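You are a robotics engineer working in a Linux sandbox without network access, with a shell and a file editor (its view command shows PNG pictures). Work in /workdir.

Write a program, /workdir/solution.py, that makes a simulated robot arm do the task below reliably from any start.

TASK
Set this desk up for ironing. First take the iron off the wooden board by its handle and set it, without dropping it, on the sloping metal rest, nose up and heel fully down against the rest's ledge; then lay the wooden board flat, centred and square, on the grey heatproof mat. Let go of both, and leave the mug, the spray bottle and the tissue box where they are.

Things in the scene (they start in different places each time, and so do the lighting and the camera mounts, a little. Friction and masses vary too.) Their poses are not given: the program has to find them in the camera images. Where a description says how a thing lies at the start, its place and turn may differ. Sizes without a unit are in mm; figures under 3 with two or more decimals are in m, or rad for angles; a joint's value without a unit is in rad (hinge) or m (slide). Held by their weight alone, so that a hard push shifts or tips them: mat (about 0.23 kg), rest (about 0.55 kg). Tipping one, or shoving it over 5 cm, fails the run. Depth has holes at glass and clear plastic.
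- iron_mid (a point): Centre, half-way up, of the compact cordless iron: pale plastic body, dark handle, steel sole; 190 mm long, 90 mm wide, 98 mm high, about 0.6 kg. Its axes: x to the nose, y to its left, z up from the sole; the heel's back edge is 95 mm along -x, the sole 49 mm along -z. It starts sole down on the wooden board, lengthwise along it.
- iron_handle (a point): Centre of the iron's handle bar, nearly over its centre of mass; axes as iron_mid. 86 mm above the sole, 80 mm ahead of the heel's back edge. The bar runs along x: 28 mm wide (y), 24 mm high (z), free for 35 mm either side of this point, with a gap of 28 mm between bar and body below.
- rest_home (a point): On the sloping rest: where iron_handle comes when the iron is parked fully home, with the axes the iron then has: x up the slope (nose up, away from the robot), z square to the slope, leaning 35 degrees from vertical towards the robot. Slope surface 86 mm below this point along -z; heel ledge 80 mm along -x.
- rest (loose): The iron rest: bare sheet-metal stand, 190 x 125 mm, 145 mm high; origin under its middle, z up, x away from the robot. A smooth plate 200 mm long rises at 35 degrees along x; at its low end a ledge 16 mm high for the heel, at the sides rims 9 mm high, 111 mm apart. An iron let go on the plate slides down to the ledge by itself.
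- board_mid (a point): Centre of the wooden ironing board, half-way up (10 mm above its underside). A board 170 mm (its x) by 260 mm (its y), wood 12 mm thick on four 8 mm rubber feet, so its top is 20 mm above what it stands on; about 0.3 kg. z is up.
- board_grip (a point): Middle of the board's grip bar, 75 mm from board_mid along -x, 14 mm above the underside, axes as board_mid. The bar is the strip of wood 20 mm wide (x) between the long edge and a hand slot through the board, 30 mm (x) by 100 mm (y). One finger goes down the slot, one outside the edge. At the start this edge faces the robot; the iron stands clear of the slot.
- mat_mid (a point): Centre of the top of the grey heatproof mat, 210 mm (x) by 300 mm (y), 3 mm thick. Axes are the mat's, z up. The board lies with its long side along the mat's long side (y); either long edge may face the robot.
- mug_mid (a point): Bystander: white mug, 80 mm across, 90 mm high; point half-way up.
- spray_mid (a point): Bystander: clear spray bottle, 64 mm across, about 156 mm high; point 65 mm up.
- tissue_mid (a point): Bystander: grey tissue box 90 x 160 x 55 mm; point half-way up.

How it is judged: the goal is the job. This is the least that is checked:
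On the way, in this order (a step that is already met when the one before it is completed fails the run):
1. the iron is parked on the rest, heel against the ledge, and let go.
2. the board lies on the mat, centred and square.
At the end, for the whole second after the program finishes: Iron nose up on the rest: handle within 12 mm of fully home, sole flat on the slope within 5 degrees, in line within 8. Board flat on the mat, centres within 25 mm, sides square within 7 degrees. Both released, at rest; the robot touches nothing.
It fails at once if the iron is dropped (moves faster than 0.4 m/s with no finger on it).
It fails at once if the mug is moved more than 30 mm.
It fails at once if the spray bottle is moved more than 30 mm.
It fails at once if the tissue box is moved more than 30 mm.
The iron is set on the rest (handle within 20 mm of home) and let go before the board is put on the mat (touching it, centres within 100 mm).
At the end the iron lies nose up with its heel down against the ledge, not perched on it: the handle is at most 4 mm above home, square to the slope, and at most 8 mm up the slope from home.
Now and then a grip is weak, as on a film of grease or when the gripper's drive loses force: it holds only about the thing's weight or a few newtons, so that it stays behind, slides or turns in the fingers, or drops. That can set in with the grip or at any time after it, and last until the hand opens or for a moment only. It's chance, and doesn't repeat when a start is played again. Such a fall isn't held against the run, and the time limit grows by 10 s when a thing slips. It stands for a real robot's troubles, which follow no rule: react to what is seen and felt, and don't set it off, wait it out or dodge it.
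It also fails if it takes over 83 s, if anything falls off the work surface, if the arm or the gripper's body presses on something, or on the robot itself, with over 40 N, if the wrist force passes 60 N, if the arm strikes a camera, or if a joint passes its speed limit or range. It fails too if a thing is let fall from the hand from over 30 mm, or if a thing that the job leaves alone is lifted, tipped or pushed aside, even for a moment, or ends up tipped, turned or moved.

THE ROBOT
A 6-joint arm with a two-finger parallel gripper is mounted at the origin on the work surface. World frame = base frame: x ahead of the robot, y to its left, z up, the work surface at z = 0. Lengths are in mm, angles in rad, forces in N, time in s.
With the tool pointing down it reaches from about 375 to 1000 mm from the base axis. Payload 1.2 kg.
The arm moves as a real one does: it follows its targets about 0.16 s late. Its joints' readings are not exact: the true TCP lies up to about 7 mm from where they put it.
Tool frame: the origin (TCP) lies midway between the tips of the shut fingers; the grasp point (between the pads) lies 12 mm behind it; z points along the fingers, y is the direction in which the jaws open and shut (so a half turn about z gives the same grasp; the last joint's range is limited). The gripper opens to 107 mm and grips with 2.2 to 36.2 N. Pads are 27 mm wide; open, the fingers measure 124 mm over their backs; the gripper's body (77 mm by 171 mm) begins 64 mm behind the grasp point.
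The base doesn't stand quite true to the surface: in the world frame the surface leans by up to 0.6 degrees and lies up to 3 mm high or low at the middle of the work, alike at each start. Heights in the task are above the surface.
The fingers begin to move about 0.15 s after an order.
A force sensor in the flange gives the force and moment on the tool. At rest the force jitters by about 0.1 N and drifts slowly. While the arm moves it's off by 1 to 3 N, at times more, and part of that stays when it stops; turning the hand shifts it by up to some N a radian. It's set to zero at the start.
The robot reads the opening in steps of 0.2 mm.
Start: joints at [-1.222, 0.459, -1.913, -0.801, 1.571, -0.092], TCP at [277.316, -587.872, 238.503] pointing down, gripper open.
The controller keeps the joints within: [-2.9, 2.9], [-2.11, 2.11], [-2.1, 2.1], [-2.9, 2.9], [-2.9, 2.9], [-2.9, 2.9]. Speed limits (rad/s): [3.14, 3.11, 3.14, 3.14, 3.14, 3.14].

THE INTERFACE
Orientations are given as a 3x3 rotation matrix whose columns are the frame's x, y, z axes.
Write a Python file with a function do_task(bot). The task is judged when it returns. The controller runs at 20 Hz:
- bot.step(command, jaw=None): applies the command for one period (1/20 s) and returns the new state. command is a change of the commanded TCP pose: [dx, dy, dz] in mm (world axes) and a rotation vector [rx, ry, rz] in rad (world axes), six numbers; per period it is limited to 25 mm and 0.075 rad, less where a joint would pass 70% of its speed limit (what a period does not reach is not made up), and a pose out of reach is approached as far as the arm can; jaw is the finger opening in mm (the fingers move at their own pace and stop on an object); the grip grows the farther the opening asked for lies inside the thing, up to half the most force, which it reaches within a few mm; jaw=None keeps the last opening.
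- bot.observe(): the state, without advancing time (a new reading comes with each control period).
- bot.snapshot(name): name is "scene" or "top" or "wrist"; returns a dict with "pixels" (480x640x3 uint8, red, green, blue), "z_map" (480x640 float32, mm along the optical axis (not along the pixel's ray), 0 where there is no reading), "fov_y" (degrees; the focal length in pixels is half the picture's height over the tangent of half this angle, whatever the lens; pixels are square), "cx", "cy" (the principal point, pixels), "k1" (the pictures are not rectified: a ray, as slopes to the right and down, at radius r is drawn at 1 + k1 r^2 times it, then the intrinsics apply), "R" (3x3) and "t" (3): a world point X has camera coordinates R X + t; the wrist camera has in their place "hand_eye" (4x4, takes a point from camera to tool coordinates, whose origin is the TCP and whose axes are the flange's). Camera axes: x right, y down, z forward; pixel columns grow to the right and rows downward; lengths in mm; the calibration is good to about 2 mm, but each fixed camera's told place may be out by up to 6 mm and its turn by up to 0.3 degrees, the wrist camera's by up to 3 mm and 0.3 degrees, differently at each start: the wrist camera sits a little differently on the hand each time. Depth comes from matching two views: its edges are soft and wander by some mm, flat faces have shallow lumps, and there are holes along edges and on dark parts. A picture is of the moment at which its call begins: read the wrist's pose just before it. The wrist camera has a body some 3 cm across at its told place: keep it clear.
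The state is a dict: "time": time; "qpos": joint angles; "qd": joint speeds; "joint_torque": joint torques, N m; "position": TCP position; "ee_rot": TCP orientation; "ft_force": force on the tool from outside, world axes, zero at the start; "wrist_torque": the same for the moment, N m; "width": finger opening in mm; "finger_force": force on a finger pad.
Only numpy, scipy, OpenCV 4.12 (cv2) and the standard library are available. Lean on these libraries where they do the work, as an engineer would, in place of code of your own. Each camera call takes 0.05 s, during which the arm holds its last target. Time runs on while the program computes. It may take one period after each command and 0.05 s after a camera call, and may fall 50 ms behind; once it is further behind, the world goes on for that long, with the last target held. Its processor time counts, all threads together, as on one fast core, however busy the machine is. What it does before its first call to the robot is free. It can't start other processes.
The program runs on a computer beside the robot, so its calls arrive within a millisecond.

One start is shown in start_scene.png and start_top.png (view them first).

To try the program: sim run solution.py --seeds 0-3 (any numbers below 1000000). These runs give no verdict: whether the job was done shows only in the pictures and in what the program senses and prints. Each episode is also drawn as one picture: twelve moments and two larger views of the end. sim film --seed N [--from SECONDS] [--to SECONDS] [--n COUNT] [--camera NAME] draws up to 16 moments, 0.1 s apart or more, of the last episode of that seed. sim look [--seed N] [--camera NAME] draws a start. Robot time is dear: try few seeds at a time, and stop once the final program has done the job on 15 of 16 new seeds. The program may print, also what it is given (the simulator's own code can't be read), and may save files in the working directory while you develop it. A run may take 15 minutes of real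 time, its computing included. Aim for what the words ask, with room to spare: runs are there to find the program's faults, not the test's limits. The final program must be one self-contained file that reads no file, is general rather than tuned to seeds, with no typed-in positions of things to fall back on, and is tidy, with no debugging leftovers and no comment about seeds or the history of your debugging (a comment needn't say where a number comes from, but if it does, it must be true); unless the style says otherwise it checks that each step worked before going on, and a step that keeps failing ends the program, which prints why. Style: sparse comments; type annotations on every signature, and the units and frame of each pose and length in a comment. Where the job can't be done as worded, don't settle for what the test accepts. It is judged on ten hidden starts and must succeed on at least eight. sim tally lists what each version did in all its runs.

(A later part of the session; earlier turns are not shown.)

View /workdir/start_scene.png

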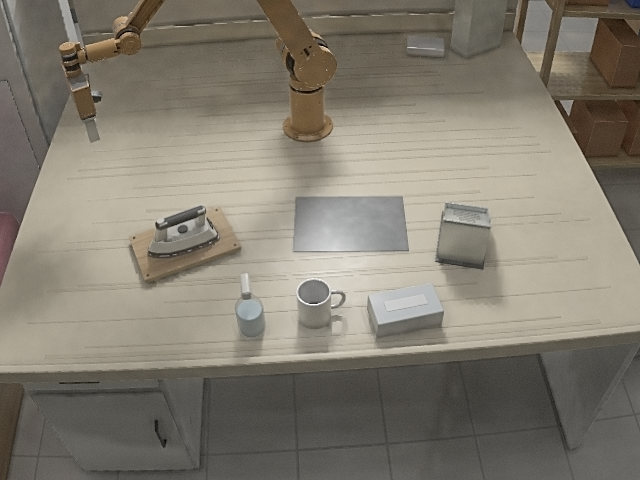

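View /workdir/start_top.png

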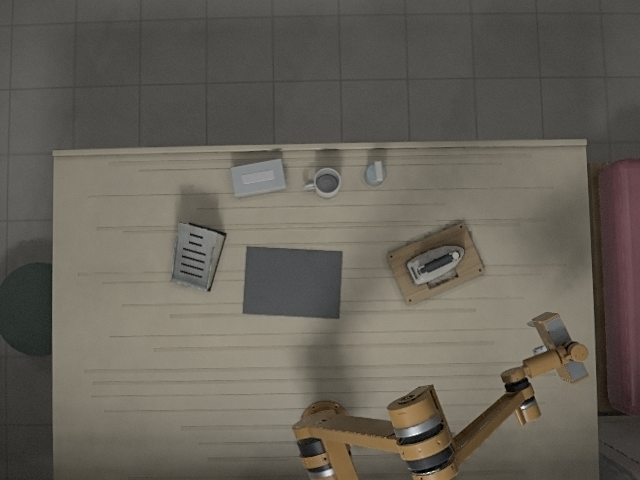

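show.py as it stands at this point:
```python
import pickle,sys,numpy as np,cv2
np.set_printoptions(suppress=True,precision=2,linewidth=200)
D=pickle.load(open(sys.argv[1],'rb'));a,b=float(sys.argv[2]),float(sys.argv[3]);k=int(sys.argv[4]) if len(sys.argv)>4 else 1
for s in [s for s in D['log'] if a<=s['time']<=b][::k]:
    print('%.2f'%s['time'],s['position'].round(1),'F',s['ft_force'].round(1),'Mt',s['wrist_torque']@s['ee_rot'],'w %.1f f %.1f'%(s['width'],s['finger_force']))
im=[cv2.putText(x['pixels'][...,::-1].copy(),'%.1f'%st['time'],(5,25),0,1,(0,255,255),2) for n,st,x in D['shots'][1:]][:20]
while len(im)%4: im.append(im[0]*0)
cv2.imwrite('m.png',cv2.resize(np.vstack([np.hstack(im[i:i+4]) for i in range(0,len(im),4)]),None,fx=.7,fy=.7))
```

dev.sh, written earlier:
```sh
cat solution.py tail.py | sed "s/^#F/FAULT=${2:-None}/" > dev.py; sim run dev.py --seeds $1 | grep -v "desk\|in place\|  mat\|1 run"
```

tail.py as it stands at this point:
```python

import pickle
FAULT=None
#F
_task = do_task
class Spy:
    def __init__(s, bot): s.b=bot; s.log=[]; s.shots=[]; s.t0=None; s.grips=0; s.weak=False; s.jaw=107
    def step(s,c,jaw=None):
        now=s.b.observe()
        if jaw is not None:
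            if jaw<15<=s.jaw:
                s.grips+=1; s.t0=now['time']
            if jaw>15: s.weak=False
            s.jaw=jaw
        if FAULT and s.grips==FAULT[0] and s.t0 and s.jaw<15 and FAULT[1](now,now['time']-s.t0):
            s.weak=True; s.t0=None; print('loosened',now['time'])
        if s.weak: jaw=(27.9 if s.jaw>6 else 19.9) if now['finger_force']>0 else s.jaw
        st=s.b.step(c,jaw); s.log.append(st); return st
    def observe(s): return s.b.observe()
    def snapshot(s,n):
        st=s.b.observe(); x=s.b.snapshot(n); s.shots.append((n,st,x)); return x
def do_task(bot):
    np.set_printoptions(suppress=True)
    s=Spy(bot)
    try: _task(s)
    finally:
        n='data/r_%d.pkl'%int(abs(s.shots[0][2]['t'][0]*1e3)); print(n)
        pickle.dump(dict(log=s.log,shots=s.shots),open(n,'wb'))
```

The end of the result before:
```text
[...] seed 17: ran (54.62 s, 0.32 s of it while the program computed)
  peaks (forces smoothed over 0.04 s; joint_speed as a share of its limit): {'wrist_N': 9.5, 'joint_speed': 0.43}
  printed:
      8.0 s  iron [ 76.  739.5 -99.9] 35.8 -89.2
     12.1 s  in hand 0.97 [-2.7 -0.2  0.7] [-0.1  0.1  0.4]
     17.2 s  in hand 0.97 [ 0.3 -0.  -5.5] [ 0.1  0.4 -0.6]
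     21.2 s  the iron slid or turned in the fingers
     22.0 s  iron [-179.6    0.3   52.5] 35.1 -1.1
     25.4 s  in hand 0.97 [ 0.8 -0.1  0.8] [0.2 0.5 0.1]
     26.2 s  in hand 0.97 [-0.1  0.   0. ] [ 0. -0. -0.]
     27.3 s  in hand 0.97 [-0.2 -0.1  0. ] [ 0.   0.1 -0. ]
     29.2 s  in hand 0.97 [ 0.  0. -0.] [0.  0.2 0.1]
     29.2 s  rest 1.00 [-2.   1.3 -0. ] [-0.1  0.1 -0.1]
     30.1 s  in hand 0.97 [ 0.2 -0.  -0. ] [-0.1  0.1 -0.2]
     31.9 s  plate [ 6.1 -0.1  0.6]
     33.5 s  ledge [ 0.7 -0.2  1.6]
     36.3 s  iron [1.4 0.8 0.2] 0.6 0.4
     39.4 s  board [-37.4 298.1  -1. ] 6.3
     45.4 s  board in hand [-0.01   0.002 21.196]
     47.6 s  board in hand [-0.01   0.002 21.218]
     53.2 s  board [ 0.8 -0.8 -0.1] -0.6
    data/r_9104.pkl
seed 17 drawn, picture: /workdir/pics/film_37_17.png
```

```bash
cd /workdir; python3 show.py data/r_15696.pkl 22.6 26 2;python3 show.py data/r_9104.pkl 12 20 2
```

```bash
cd /workdir; sed -i 's/(27.9 if s.jaw>6 else 19.9) if now\[.finger_force.\]>0 else s.jaw/(28.3 if s.jaw>6 else 20.3) if now["time"]-s.t1<.45 else s.jaw/; s/s.weak=True;/s.weak=True; s.t1=now["time"];/' tail.py; sh dev.sh 18 "(1,lambda s,t:t>2.0)"; sh dev.sh 19 "(1,lambda s,t:s['ee_rot'][2,2]>-.87 and t>6.5)";  sh dev.sh 20 "(2,lambda s,t:t>2.6)"
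```

```text
22.62 [473.  -76.3  84.5] F [-1.9  5.3 -7.5] Mt [-0.1   0.25 -0.16] w 28.0 f 18.0
22.77 [473.  -76.4  84.6] F [-2.   5.2 -7.1] Mt [-0.12  0.25 -0.15] w 28.0 f 18.0
22.87 [472.9 -76.3  84.9] F [-1.5  5.3 -7.7] Mt [-0.12  0.25 -0.16] w 28.0 f 18.0
22.97 [472.8 -75.5  87.4] F [-1.6  4.7 -6.4] Mt [-0.09  0.12 -0.16] w 28.0 f 18.0
23.07 [470.  -70.5  91.5] F [-1.3  3.6 -7.3] Mt [-0.05  0.15 -0.15] w 28.0 f 18.0
23.17 [464.7 -60.6  95.6] F [-1.3  3.7 -5.7] Mt [-0.07  0.1  -0.14] w 28.0 f 18.0
23.27 [456.6 -45.9  98.3] F [-1.1  4.  -4.5] Mt [-0.11  0.16 -0.15] w 28.0 f 18.0
23.37 [446.9 -29.1  99.3] F [-1.4  3.8 -5.7] Mt [-0.14  0.2  -0.15] w 28.0 f 18.0
23.47 [436.8 -11.9  99.6] F [-1.4  4.5 -4.7] Mt [-0.14  0.22 -0.15] w 28.0 f 18.0
23.57 [426.6   5.4  99.9] F [-1.8  3.3 -6.1] Mt [-0.14  0.19 -0.14] w 28.0 f 18.0
23.67 [416.4  22.6 100.2] F [-1.   3.8 -6. ] Mt [-0.14  0.2  -0.15] w 28.0 f 18.0
23.77 [406.2  39.8 100.5] F [-3.6  4.2 -6.2] Mt [-0.15  0.19 -0.15] w 28.0 f 18.0
23.87 [396.   57.  100.7] F [-0.6  4.3 -9.5] Mt [-0.16  0.07 -0.09] w 28.0 f 18.1
23.97 [385.7  74.2 101. ] F [-1.8  4.3 -5.2] Mt [-0.09  0.19 -0.13] w 28.0 f 18.1
24.07 [375.5  91.3 101.3] F [-1.7  5.  -6.4] Mt [-0.14  0.17 -0.15] w 28.0 f 18.1
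24.17 [365.3 108.5 101.6] F [-2.6  4.4 -5.5] Mt [-0.13  0.18 -0.13] w 28.0 f 18.1
24.27 [355.1 125.7 101.8] F [-1.9  4.8 -6.2] Mt [-0.14  0.18 -0.13] w 28.0 f 18.1
24.37 [344.8 142.9 102.1] F [-1.3  5.7 -6. ] Mt [-0.16  0.19 -0.14] w 28.0 f 18.1
24.47 [334.6 160.  102.4] F [-3.4  3.8 -7.1] Mt [-0.16  0.19 -0.15] w 28.0 f 18.1
24.57 [324.4 177.1 102.6] F [-3.1  5.2 -7.4] Mt [-0.15  0.19 -0.15] w 28.0 f 18.1
24.67 [314.1 194.3 102.8] F [-2.7  4.4 -5.4] Mt [-0.19  0.13 -0.14] w 28.0 f 18.1
24.77 [303.6 211.3 103.1] F [-2.5  2.9 -6.7] Mt [-0.17  0.17 -0.14] w 28.0 f 18.1
24.87 [293.5 228.5 103.8] F [-3.9  3.4 -5.7] Mt [-0.17  0.14 -0.13] w 28.0 f 18.1
24.97 [283.3 245.6 104.2] F [-3.1  4.1 -6.7] Mt [-0.17  0.17 -0.14] w 28.0 f 18.1
25.07 [273.1 262.8 104.4] F [-2.1  3.6 -6.7] Mt [-0.15  0.14 -0.12] w 28.0 f 18.1
25.17 [262.9 279.9 104.7] F [-4.   4.8 -6.3] Mt [-0.17  0.17 -0.13] w 28.0 f 18.1
25.27 [254.1 296.  105. ] F [-4.6  4.9 -6.5] Mt [-0.23  0.25 -0.14] w 28.0 f 18.1
25.37 [251.4 308.7 105.3] F [-5.6  4.3 -6.5] Mt [-0.25  0.35 -0.15] w 28.0 f 18.1
25.47 [257.3 317.1 105. ] F [-4.8  4.2 -6. ] Mt [-0.27  0.26 -0.15] w 28.0 f 18.1
25.57 [270.  320.8 104.6] F [-4.1  3.6 -6.9] Mt [-0.25  0.19 -0.15] w 28.0 f 18.1
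25.67 [283.8 320.9 104.2] F [-3.6  3.5 -6.4] Mt [-0.17  0.06 -0.14] w 28.0 f 18.1
25.77 [293.2 320.3 103.9] F [-2.5  3.8 -5.6] Mt [-0.16  0.03 -0.15] w 28.0 f 18.1
25.87 [297.1 319.9 103.9] F [-2.8  4.2 -6.7] Mt [-0.17  0.1  -0.15] w 28.0 f 18.1
25.97 [297.7 320.  104.1] F [-3.4  3.9 -6.1] Mt [-0.2   0.14 -0.14] w 28.0 f 18.1
12.03 [545.9 343.1 102.2] F [ 0.3 -3.5 -6.9] Mt [-0.01  0.18  0.12] w 28.0 f 18.0
12.13 [545.8 343.1 102.3] F [ 0.1 -3.4 -7.3] Mt [-0.    0.17  0.12] w 28.0 f 18.0
12.28 [545.9 343.1 102.3] F [ 0.4 -2.9 -7.3] Mt [-0.06  0.19  0.14] w 28.0 f 18.0
12.38 [544.9 341.2 101.7] F [ 0.6 -2.5 -8. ] Mt [-0.06  0.3   0.12] w 28.0 f 18.0
12.48 [542.5 334.1 101. ] F [-0.3 -2.2 -6.9] Mt [-0.04  0.27  0.12] w 28.0 f 18.0
12.58 [538.7 321.8 100.9] F [-0.4 -1.2 -6.3] Mt [-0.09  0.28  0.11] w 28.0 f 18.0
12.68 [532.8 305.1 101. ] F [ 0.5 -2.2 -6.4] Mt [-0.04  0.19  0.12] w 28.0 f 18.0
12.78 [526.1 286.7 101.6] F [ 0.7 -2.5 -6.1] Mt [-0.01  0.19  0.13] w 28.0 f 18.0
12.88 [519.  268.  101.8] F [ 0.9 -3.  -7.2] Mt [-0.02  0.16  0.12] w 28.0 f 18.0
12.98 [511.7 249.3 101.8] F [ 0.4 -2.1 -6.2] Mt [-0.01  0.17  0.12] w 28.0 f 18.0
13.08 [504.3 230.7 101.8] F [ 1.2 -3.5 -5.5] Mt [-0.    0.17  0.12] w 28.0 f 18.0
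13.18 [497.  212.  101.7] F [ 0.8 -2.6 -6.2] Mt [-0.01  0.16  0.12] w 28.0 f 18.0
13.28 [489.7 193.3 101.6] F [ 0.6 -2.8 -6.3] Mt [-0.01  0.17  0.12] w 28.0 f 18.0
13.38 [482.3 174.7 101.6] F [-0.1 -2.8 -8.6] Mt [0.   0.18 0.12] w 28.0 f 18.0
13.48 [475.  156.  101.5] F [ 0.3 -4.  -6.1] Mt [-0.03  0.17  0.12] w 28.0 f 18.0
13.58 [467.7 137.4 101.4] F [-0.1 -4.5 -6.7] Mt [-0.03  0.17  0.12] w 28.0 f 18.0
13.68 [460.4 118.7 101.4] F [ 1.4 -2.8 -6.1] Mt [-0.01  0.18  0.11] w 28.0 f 18.0
13.78 [453.  100.1 101.3] F [ 0.4 -2.7 -7.5] Mt [-0.03  0.19  0.13] w 28.0 f 18.0
13.88 [445.7  81.5 101.2] F [ 0.3 -3.  -8.5] Mt [-0.04  0.18  0.12] w 28.0 f 18.0
13.98 [438.4  62.8 101.1] F [ 2.  -2.6 -8.4] Mt [-0.02  0.18  0.13] w 28.0 f 18.0
14.08 [430.9  44.2 101.2] F [ 1.5 -3.4 -4.4] Mt [-0.04  0.12  0.02] w 27.8 f 18.1
14.18 [423.7  25.7 101. ] F [ 0.7 -2.5 -6.6] Mt [-0.04  0.15  0.12] w 28.0 f 18.1
14.28 [416.3   7.  100.9] F [ 0.4 -2.5 -7.4] Mt [-0.01  0.17  0.12] w 28.0 f 18.1
14.38 [408.9 -11.6 100.8] F [ 1.5 -2.7 -6.5] Mt [-0.03  0.17  0.11] w 28.0 f 18.1
14.48 [401.6 -30.2 100.8] F [ 1.9 -3.1 -6.5] Mt [-0.04  0.17  0.12] w 28.0 f 18.1
14.58 [394.2 -48.8 100.7] F [ 1.3 -2.7 -7.5] Mt [-0.05  0.18  0.13] w 28.0 f 18.1
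14.68 [386.8 -67.4 100.6] F [ 0.8 -2.5 -6.5] Mt [-0.04  0.17  0.11] w 28.0 f 18.1
14.78 [379.4 -86.  100.5] F [ 1.1 -3.3 -7.6] Mt [-0.04  0.18  0.11] w 28.0 f 18.1
14.88 [ 372.  -104.5  100.5] F [ 2.8 -3.  -6.8] Mt [-0.03  0.18  0.11] w 28.0 f 18.1
14.98 [ 364.7 -123.1  100.4] F [ 1.1 -3.9 -6.7] Mt [-0.07  0.17  0.12] w 28.0 f 18.1
15.08 [ 357.3 -141.7  100.3] F [ 2.8 -3.  -6.6] Mt [-0.08  0.17  0.11] w 28.0 f 18.1
15.18 [ 349.6 -160.1  100.3] F [ 0.9 -2.6 -7.3] Mt [-0.07  0.22  0.12] w 28.0 f 18.1
15.28 [ 342.3 -178.7  100.6] F [ 1.2 -2.4 -6.6] Mt [-0.06  0.16  0.1 ] w 28.0 f 18.1
15.38 [ 334.9 -197.3  100.6] F [ 2.1 -2.4 -7.5] Mt [-0.07  0.17  0.11] w 28.0 f 18.1
15.48 [ 327.5 -215.9  100.5] F [ 3.2 -1.9 -6.7] Mt [-0.08  0.17  0.11] w 28.0 f 18.1
15.58 [ 320.  -234.4  100.4] F [ 2.2 -0.9 -6.9] Mt [-0.08  0.18  0.13] w 28.0 f 18.1
15.68 [ 312.6 -253.   100.3] F [ 1.7 -2.1 -7.6] Mt [-0.08  0.18  0.12] w 28.0 f 18.1
15.78 [ 305.1 -271.6  100.2] F [ 2.5 -2.1 -7. ] Mt [-0.07  0.17  0.1 ] w 28.0 f 18.1
15.88 [ 297.7 -290.1  100.1] F [ 2.8 -1.3 -7.8] Mt [-0.09  0.16  0.1 ] w 28.0 f 18.1
15.98 [ 290.2 -308.7  100. ] F [ 3.2 -1.  -8.2] Mt [-0.1   0.15  0.1 ] w 28.0 f 18.1
16.08 [ 282.7 -327.2  100. ] F [ 3.1 -2.2 -8.5] Mt [-0.08  0.17  0.12] w 28.0 f 18.1
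16.18 [ 275.3 -345.8   99.9] F [ 1.2 -1.6 -6.7] Mt [-0.08  0.15  0.1 ] w 28.0 f 18.1
16.28 [ 267.8 -364.3   99.8] F [ 0.7 -2.4 -7.4] Mt [-0.09  0.16  0.09] w 28.0 f 18.1
16.38 [ 260.9 -382.5   99.7] F [ 0.9 -2.2 -6.3] Mt [-0.06  0.24  0.11] w 28.0 f 18.1
16.48 [ 257.8 -397.9   99.6] F [ 2.2 -3.  -7.8] Mt [0.02 0.33 0.1 ] w 28.0 f 18.1
16.58 [ 261.6 -408.7   99.5] F [ 0.2 -1.8 -7.4] Mt [0.01 0.3  0.09] w 28.0 f 18.1
16.68 [ 272.5 -414.6   99.4] F [ 1.1 -2.  -6.5] Mt [0.04 0.24 0.09] w 28.0 f 18.1
16.78 [ 287.  -415.7   99.2] F [ 2.6 -2.5 -6.8] Mt [-0.06  0.05  0.09] w 28.0 f 18.1
16.88 [ 298.6 -415.    98.8] F [ 2.5 -1.9 -6.6] Mt [-0.1  -0.02  0.08] w 28.0 f 18.1
16.98 [ 304.5 -414.4   98.4] F [ 2.4 -1.6 -6.7] Mt [-0.12  0.01  0.09] w 28.0 f 18.1
17.08 [ 306.  -414.4   98.4] F [ 1.6 -1.7 -6.7] Mt [-0.11  0.09  0.07] w 28.0 f 18.1
17.18 [ 306.1 -414.6   98.5] F [ 1.5 -2.  -7. ] Mt [-0.09  0.11  0.07] w 28.0 f 18.1
17.33 [ 306.2 -414.8   98.5] F [ 1.7 -1.8 -7.2] Mt [-0.09  0.12  0.07] w 28.0 f 18.1
17.43 [ 306.2 -414.8   98.4] F [ 1.8 -1.8 -7.6] Mt [-0.09  0.13  0.07] w 28.0 f 18.1
17.53 [ 306.2 -414.8   98.3] F [ 1.5 -1.9 -7.4] Mt [-0.09  0.11  0.07] w 28.0 f 18.1
17.63 [ 306.3 -414.8   98.2] F [ 1.3 -1.6 -7.1] Mt [-0.09  0.11  0.06] w 28.0 f 18.1
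17.73 [ 306.3 -414.7   98.2] F [ 1.5 -1.5 -7.3] Mt [-0.09  0.11  0.07] w 28.0 f 18.1
17.83 [ 306.4 -414.7   98.2] F [ 1.3 -1.6 -7.2] Mt [-0.08  0.11  0.07] w 28.0 f 18.1
17.93 [ 306.4 -414.7   98.2] F [ 1.  -1.6 -7.2] Mt [-0.09  0.1   0.07] w 28.0 f 18.1
18.03 [ 306.4 -414.6   98.1] F [ 1.8 -1.7 -7.2] Mt [-0.08  0.12  0.07] w 28.0 f 18.1
18.13 [ 306.5 -414.7   97.1] F [ 2.2 -1.8 -6.4] Mt [-0.09  0.13  0.08] w 28.0 f 18.1
18.23 [ 306.6 -415.    95. ] F [ 2.  -2.2 -7.3] Mt [-0.11  0.13  0.1 ] w 28.0 f 18.1
18.33 [ 306.6 -414.9   92.6] F [ 2.3 -1.8 -6.5] Mt [-0.11  0.14  0.09] w 28.0 f 18.1
18.43 [ 306.5 -414.8   90.4] F [ 1.9 -2.  -6.5] Mt [-0.12  0.12  0.08] w 28.0 f 18.1
18.53 [ 306.5 -414.7   88.2] F [ 2.3 -1.8 -6.1] Mt [-0.13  0.13  0.09] w 28.0 f 18.1
18.63 [ 306.5 -414.7   86. ] F [ 1.9 -1.8 -6.7] Mt [-0.1   0.14  0.08] w 28.0 f 18.1
18.73 [ 306.5 -414.7   83.8] F [ 1.5 -2.  -6.3] Mt [-0.12  0.12  0.08] w 28.0 f 18.1
18.83 [ 306.5 -414.7   81.6] F [ 1.8 -1.6 -6.8] Mt [-0.11  0.13  0.09] w 28.0 f 18.1
18.93 [ 306.5 -414.7   79.4] F [ 2.2 -1.7 -6.5] Mt [-0.11  0.12  0.09] w 28.0 f 18.1
19.03 [ 306.5 -414.7   77.2] F [ 2.3 -1.6 -6.9] Mt [-0.11  0.14  0.1 ] w 28.0 f 18.1
19.13 [ 306.5 -414.7   75. ] F [ 1.9 -2.1 -6.8] Mt [-0.11  0.12  0.09] w 28.0 f 18.1
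19.23 [ 306.5 -414.7   72.8] F [ 2.1 -1.8 -7. ] Mt [-0.12  0.14  0.1 ] w 28.0 f 18.1
19.33 [ 306.4 -414.6   71.1] F [ 3.5 -5.4  7.3] Mt [0.32 0.   0.09] w 27.8 f 18.1
19.43 [ 306.4 -414.6   71.1] F [ 2.3 -4.6  8.5] Mt [0.01 0.2  0.08] w 28.0 f 18.1
19.53 [ 306.4 -414.5   71.1] F [ 2.4 -3.4  2.5] Mt [-0.07  0.17  0.08] w 28.0 f 18.1
19.63 [ 306.4 -414.5   71.1] F [ 2.3 -2.4  0.6] Mt [-0.1   0.09  0.09] w 40.9 f 0.0
19.73 [ 306.5 -414.5   71.1] F [ 2.2 -2.   0.3] Mt [-0.1   0.09  0.09] w 58.0 f 0.0
19.83 [ 306.4 -414.5   71.1] F [ 1.9 -1.7  0.2] Mt [-0.1   0.09  0.09] w 61.4 f 0.0
19.93 [ 306.4 -414.5   71.1] F [ 2.1 -1.9  0.3] Mt [-0.1   0.1   0.09] w 61.8 f 0.0
```

```text
seed 18: ran (58.14 s, 0.39 s of it while the program computed)
  peaks (forces smoothed over 0.04 s; joint_speed as a share of its limit): {'wrist_N': 10.15, 'joint_speed': 0.45}
  printed:
      8.3 s  iron [ 159.5  783.4 -156.3] 35.9 100.2
     12.7 s  in hand 0.98 [ 2.2  0.7 -1. ] [ 0.1 -0.1 -0.2]
    loosened 13.4333
     13.7 s  alarm
     14.0 s  in hand 0.96 [ -2.2  -0.5 -18.5] [ -3.6 -11.4   0.7]
     16.7 s  the iron slid or turned in the fingers
     18.6 s  iron [ 105.1  663.6 -119.3] 35.9 87.0
     22.9 s  in hand 0.97 [ 1.   0.6 -0.3] [ 0.4 -0.2 -0.1]
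     28.0 s  in hand 0.98 [ 0.2  0.1 -0. ] [ 0.1  0.1 -0.3]
     29.1 s  in hand 0.98 [ 0. -0.  0.] [-0.1  0.2  0.4]
     31.0 s  in hand 0.97 [-0.3  0.1  0. ] [-0.2  0.   0. ]
     31.0 s  rest 1.00 [-1.2  0.7  0.6] [-0.   0.1  0. ]
     31.9 s  in hand 0.97 [ 0.  -0.1  0. ] [ 0.2  0.  -0.2]
     33.8 s  plate [ 6.1 -0.1 -0.2]
     35.4 s  ledge [ 0.5 -0.3  1. ]
     38.2 s  iron [ 2.5  0.7 -0.2] 0.5 -0.1
     41.6 s  board [ 55.1 482.2  -0.6] 27.3
     48.2 s  board in hand [-0.006  0.003 18.895]
     51.3 s  board in hand [-0.007  0.003 18.942]
     56.7 s  board [ 3.6 -1.1 -0.3] -0.1
    data/r_99.pkl
seed 18 drawn, picture: /workdir/pics/film_38_18.png
seed 19: ran (72.85 s, 0.4 s of it while the program computed)
  peaks (forces smoothed over 0.04 s; joint_speed as a share of its limit): {'wrist_N': 7.68, 'joint_speed': 0.43}
  printed:
      7.7 s  iron [  89.7  635.  -108.1] 36.1 -103.1
     12.2 s  in hand 0.97 [-2.  -1.1 -0.4] [-0.4  0.2  0.1]
     16.8 s  in hand 0.97 [ 0.1 -0.1  0. ] [-0.1  0.  -0. ]
     17.9 s  in hand 0.97 [-0.2 -0.   0. ] [0.1 0.1 0. ]
    loosened 18.7083
     19.0 s  alarm
     19.3 s  in hand 0.98 [-56.2   0.2 -10.8] [-0.1 18.1  0.2]
     19.4 s  alarm
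     21.8 s  the iron has left the fingers
     23.9 s  iron [-156.2   -0.8   35.8] 35.0 0.6
     27.1 s  in hand 0.98 [ 0.5 -1.1 -0.5] [-0.1  0.8 -0.2]
     28.6 s  in hand 0.97 [-0.2 -0.1 -0.2] [-0.   4.7  0. ]
     29.7 s  in hand 0.97 [-0.1  0.  -0. ] [-0.1  0.   0.1]
     29.7 s  rest 0.99 [-2.2  0.7  8.8] [ 0.1 -2.7  0.2]
     30.6 s  in hand 0.97 [-0.  0.  0.] [ 0.1 -0.   0. ]
     32.6 s  plate [ 6.2 -0.1 -0.8]
     34.7 s  ledge [-5.8 -0.1 -0.1]
     39.6 s  iron [-204.5   -3.    69.5] 35.1 1.8
     43.2 s  in hand 0.97 [ 1.3 -1.2 -0.7] [-0.1  0.7 -0.2]
     44.1 s  in hand 0.97 [-0. -0.  0.] [ 0.  -0.1  0.1]
     45.2 s  in hand 0.97 [0.1 0.  0. ] [-0.   0.1 -0.2]
     47.1 s  in hand 0.97 [-0.1  0.   0. ] [0.  0.1 0.1]
     47.1 s  rest 1.00 [-0.5  0.4 -0. ] [-0.1  0.   0.4]
     48.0 s  in hand 0.97 [ 0.1  0.  -0. ] [-0.2  0.   0.1]
     49.9 s  plate [ 6.1 -0.1  0. ]
     51.5 s  ledge [ 0.8 -0.2  0.8]
     54.2 s  iron [ 2.2  0.4 -0.2] 0.5 -0.3
     57.1 s  board [-60.7 329.1  -0.9] -10.7
     62.9 s  board in hand [-0.009 -0.002 19.799]
     65.8 s  board in hand [-0.009 -0.002 19.802]
     71.4 s  board [ 2.9 -1.5 -0.5] 0.2
    data/r_11842.pkl
seed 19 drawn, picture: /workdir/pics/film_39_19.png
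seed 20: ran (58.34 s, 0.34 s of it while the program computed)
  peaks (forces smoothed over 0.04 s; joint_speed as a share of its limit): {'wrist_N': 9.07, 'joint_speed': 0.43}
  printed:
      8.1 s  iron [-104.9  776.    30.9] 35.8 -73.2
     12.2 s  in hand 0.97 [-1.2  0.4  0.2] [-0.7 -0.1  0.3]
     17.0 s  in hand 0.97 [0.2 0.1 0. ] [-0.   0.1  0.3]
     18.1 s  in hand 0.97 [-0.5  0.   0. ] [ 0.  -0.  -0.1]
     20.0 s  in hand 0.96 [ 0.2 -0.1 -0. ] [ 0.1  0.2 -0.1]
     20.0 s  rest 1.00 [-1.7  2.1  1. ] [-0.1 -0.1 -0.2]
     20.8 s  in hand 0.97 [0.1 0.  0. ] [0.1 0.  0. ]
     22.7 s  plate [ 6.2 -0.1  0.2]
     24.4 s  ledge [-0.5 -0.2  1.2]
     27.2 s  iron [1.7 0.9 0. ] 0.5 -0.7
     30.4 s  board [-68.6 483.    0.3] 8.0
     36.5 s  board in hand [-0.004  0.006 20.801]
    loosened 37.8667
     38.1 s  alarm
     38.4 s  board in hand [-0.102  0.005 12.558]
     41.6 s  the board slid or turned in the fingers
     43.5 s  board [-25.8 199.5   0.1] 3.5
     49.6 s  board in hand [-0.01  -0.018 20.958]
     51.2 s  board in hand [-0.009 -0.017 20.95 ]
     56.9 s  board [ 2.5 -0.6  0. ] -0.2
    data/r_26894.pkl
seed 20 drawn, picture: /workdir/pics/film_40_20.png
```

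```bash
cd /workdir; python3 show.py data/r_11842.pkl 26.8 35.5 3; sim film --seed 19 --from 18.6 --to 36 --n 16 --camera scene
```

View /workdir/m.png

```text
26.81 [ 310.6 -347.2   77. ] F [ 0.4 -1.2 -6.7] Mt [-0.02  0.04  0.02] w 27.8 f 18.1
26.96 [ 310.8 -347.4   79.7] F [ 0.  -1.1 -7.8] Mt [-0.02  0.07  0.02] w 27.8 f 18.1
27.11 [ 310.7 -347.3   79.8] F [-0.1 -1.5 -7.6] Mt [-0.02  0.08  0.02] w 27.8 f 18.1
27.31 [ 310.8 -347.3   80.2] F [ 0.2 -1.3 -7.5] Mt [-0.01  0.11  0.02] w 27.8 f 18.1
27.46 [ 313.5 -346.4   85.9] F [ 0.2 -0.5 -7.6] Mt [-0.05  0.23  0.02] w 27.8 f 18.1
27.61 [ 323.5 -346.4   95.3] F [-2.4 -2.8 -8.4] Mt [0.   0.92 0.02] w 27.8 f 18.1
27.76 [ 342.8 -346.9  104.3] F [-0.6 -2.5 -6.6] Mt [-0.01  0.47  0.02] w 27.8 f 18.1
27.91 [ 364.5 -347.7  111.9] F [ 0.5 -1.9 -6. ] Mt [-0.02  0.77  0.02] w 27.8 f 18.1
28.06 [ 385.8 -348.4  119.3] F [ 0.3 -2.  -5.7] Mt [-0.02  0.97  0.02] w 27.8 f 18.1
28.21 [ 401.  -348.8  125.5] F [-0.5 -1.6 -7.7] Mt [-0.02  1.12  0.03] w 27.8 f 18.1
28.36 [ 407.7 -348.9  128.1] F [ 0.4 -2.  -6.5] Mt [-0.02  1.23  0.03] w 27.8 f 18.1
28.51 [ 409.1 -348.8  128.2] F [-0.1 -1.5 -7. ] Mt [-0.03  1.31  0.02] w 27.8 f 18.1
28.71 [ 409.5 -348.8  128.3] F [ 0.  -1.7 -6.8] Mt [-0.02  1.33  0.02] w 27.8 f 18.1
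28.86 [ 412.1 -349.   129.3] F [-0.9 -0.7 -6.5] Mt [-0.02  1.43  0.02] w 27.8 f 18.1
29.01 [ 422.3 -349.7  135.1] F [ 0.6 -1.5 -7.7] Mt [-0.02  1.44  0.02] w 27.8 f 18.1
29.16 [ 438.  -350.1  144.9] F [-0.3 -1.  -6.3] Mt [-0.01  1.39  0.02] w 27.8 f 18.1
29.31 [ 452.9 -350.3  154.1] F [ 0.4 -0.3 -6.8] Mt [-0.03  1.36  0.03] w 27.8 f 18.1
29.46 [ 461.6 -350.4  159.3] F [ 0.5 -1.1 -6.2] Mt [-0.02  1.37  0.03] w 27.8 f 18.1
29.61 [ 463.8 -350.6  160.6] F [-0.2 -0.8 -6.8] Mt [-0.03  1.45  0.03] w 27.8 f 18.1
29.81 [ 464.  -350.8  160.8] F [ 0.  -1.1 -6.4] Mt [-0.01  1.46  0.02] w 27.8 f 18.1
29.96 [ 464.5 -350.8  160.6] F [-0.3 -1.3 -6.4] Mt [-0.03  1.45  0.03] w 27.8 f 18.1
30.11 [ 467.2 -351.   155.7] F [-0.2 -2.5 -5.8] Mt [-0.01  1.44  0.02] w 27.8 f 18.1
30.26 [ 470.1 -350.8  148.1] F [ 0.3 -1.4 -6.8] Mt [-0.01  1.47  0.02] w 27.8 f 18.1
30.41 [ 471.6 -350.6  144.4] F [-0.3 -1.3 -6.9] Mt [-0.02  1.48  0.03] w 27.8 f 18.1
30.56 [ 471.9 -350.9  144.3] F [-0.2 -1.6 -6.2] Mt [-0.01  1.46  0.03] w 27.8 f 18.1
30.76 [ 471.9 -350.9  144.3] F [-0.  -1.5 -6.2] Mt [-0.04  1.46  0.03] w 27.8 f 18.1
30.91 [ 472.2 -351.4  143.8] F [ 0.  -2.1 -6. ] Mt [0.   1.43 0.03] w 27.8 f 18.1
31.06 [ 471.7 -350.9  141.7] F [-0.  -1.3 -6.6] Mt [-0.01  1.47  0.02] w 27.8 f 18.1
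31.21 [ 471.5 -350.7  140.4] F [ 0.1 -0.9 -6. ] Mt [-0.02  1.47  0.02] w 27.8 f 18.1
31.36 [ 471.4 -350.8  140.3] F [ 0.1 -1.1 -6.6] Mt [-0.02  1.46  0.02] w 27.8 f 18.1
31.51 [ 471.3 -350.9  140.2] F [ 0.4 -1.3 -6.4] Mt [-0.02  1.46  0.02] w 27.8 f 18.1
31.66 [ 471.4 -351.1  139.3] F [ 0.1 -1.4 -6.2] Mt [0.01 1.45 0.02] w 27.8 f 18.1
31.81 [ 472.1 -351.1  138. ] F [ 0.1 -1.4 -6.2] Mt [-0.01  1.46  0.02] w 27.8 f 18.1
31.96 [ 473.2 -351.   136.9] F [-0.3 -0.7 -5.4] Mt [0.   1.48 0.01] w 27.8 f 18.1
32.11 [ 474.2 -351.   135.7] F [-0.4 -1.2 -5.6] Mt [0.01 1.45 0.03] w 27.8 f 18.1
32.26 [ 475.1 -351.   134.5] F [-0.4 -1.4 -4.9] Mt [0.   1.43 0.02] w 27.8 f 18.1
32.41 [ 476.  -351.1  133.3] F [-0.7 -1.6 -5.2] Mt [0.   1.42 0.02] w 27.8 f 18.1
32.56 [ 476.8 -351.1  132.1] F [-4.  -1.9  0.4] Mt [0.1  1.13 0.  ] w 27.8 f 18.1
32.71 [ 477.3 -351.2  132. ] F [-2.2 -1.1 -2.1] Mt [-0.04  1.22  0.02] w 27.8 f 18.1
32.86 [ 477.1 -351.1  131.9] F [-1.8 -1.6 -3.6] Mt [0.03 1.32 0.03] w 27.8 f 18.1
33.01 [ 477.  -351.1  131.9] F [-0.5 -1.7 -6. ] Mt [-0.01  1.4   0.03] w 27.8 f 18.1
33.16 [ 476.8 -351.1  132.1] F [-0.2 -1.3 -6.2] Mt [-0.02  1.42  0.03] w 27.8 f 18.1
33.31 [ 476.6 -351.2  132.5] F [-0.4 -1.5 -6.6] Mt [-0.01  1.43  0.02] w 27.8 f 18.1
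33.46 [ 476.4 -351.2  132.7] F [-0.1 -1.  -6.5] Mt [-0.01  1.41  0.02] w 27.8 f 18.1
33.61 [ 475.5 -351.   132.3] F [ 0.3 -1.1 -6.4] Mt [-0.01  1.43  0.03] w 27.8 f 18.1
33.76 [ 474.3 -351.1  131.6] F [ 0.2 -1.2 -6.7] Mt [-0.    1.43  0.03] w 27.8 f 18.1
33.91 [ 473.2 -351.1  130.9] F [ 0.6 -1.5 -6.4] Mt [-0.    1.44  0.02] w 27.8 f 18.1
34.06 [ 472.  -351.1  130.2] F [ 0.6 -1.1 -6.6] Mt [-0.02  1.44  0.02] w 27.8 f 18.1
34.21 [ 470.7 -351.1  129.3] F [ 0.5 -1.3 -6.4] Mt [-0.01  1.44  0.02] w 27.8 f 18.1
34.36 [ 469.5 -351.   128.2] F [ 0.3 -1.2 -6.2] Mt [-0.01  1.43  0.02] w 27.8 f 18.1
34.51 [ 468.2 -350.9  127.2] F [ 0.8 -1.3 -6.1] Mt [-0.02  1.43  0.01] w 27.8 f 18.1
34.66 [ 467.  -350.8  126.4] F [ 0.6 -1.1 -6.1] Mt [-0.02  1.44  0.02] w 27.8 f 18.1
34.81 [ 466.6 -350.8  126.1] F [ 0.5 -1.3 -6.1] Mt [-0.02  1.43  0.03] w 27.8 f 18.1
34.96 [ 466.9 -350.6  126.4] F [ 0.5 -1.5  0.2] Mt [-0.02  0.44  0.03] w 50.7 f 0.0
35.11 [ 466.8 -350.7  126.3] F [ 0.2 -1.7  0.6] Mt [-0.02  0.44  0.02] w 61.4 f 0.0
35.26 [ 466.7 -350.8  126.3] F [ 0.1 -1.5  0.3] Mt [-0.01  0.45  0.02] w 62.1 f 0.0
35.41 [ 466.3 -351.1  126.5] F [ 0.6 -1.7  0.1] Mt [-0.    0.44  0.02] w 62.1 f 0.0
picture: /workdir/pics/part_0_19.png
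```

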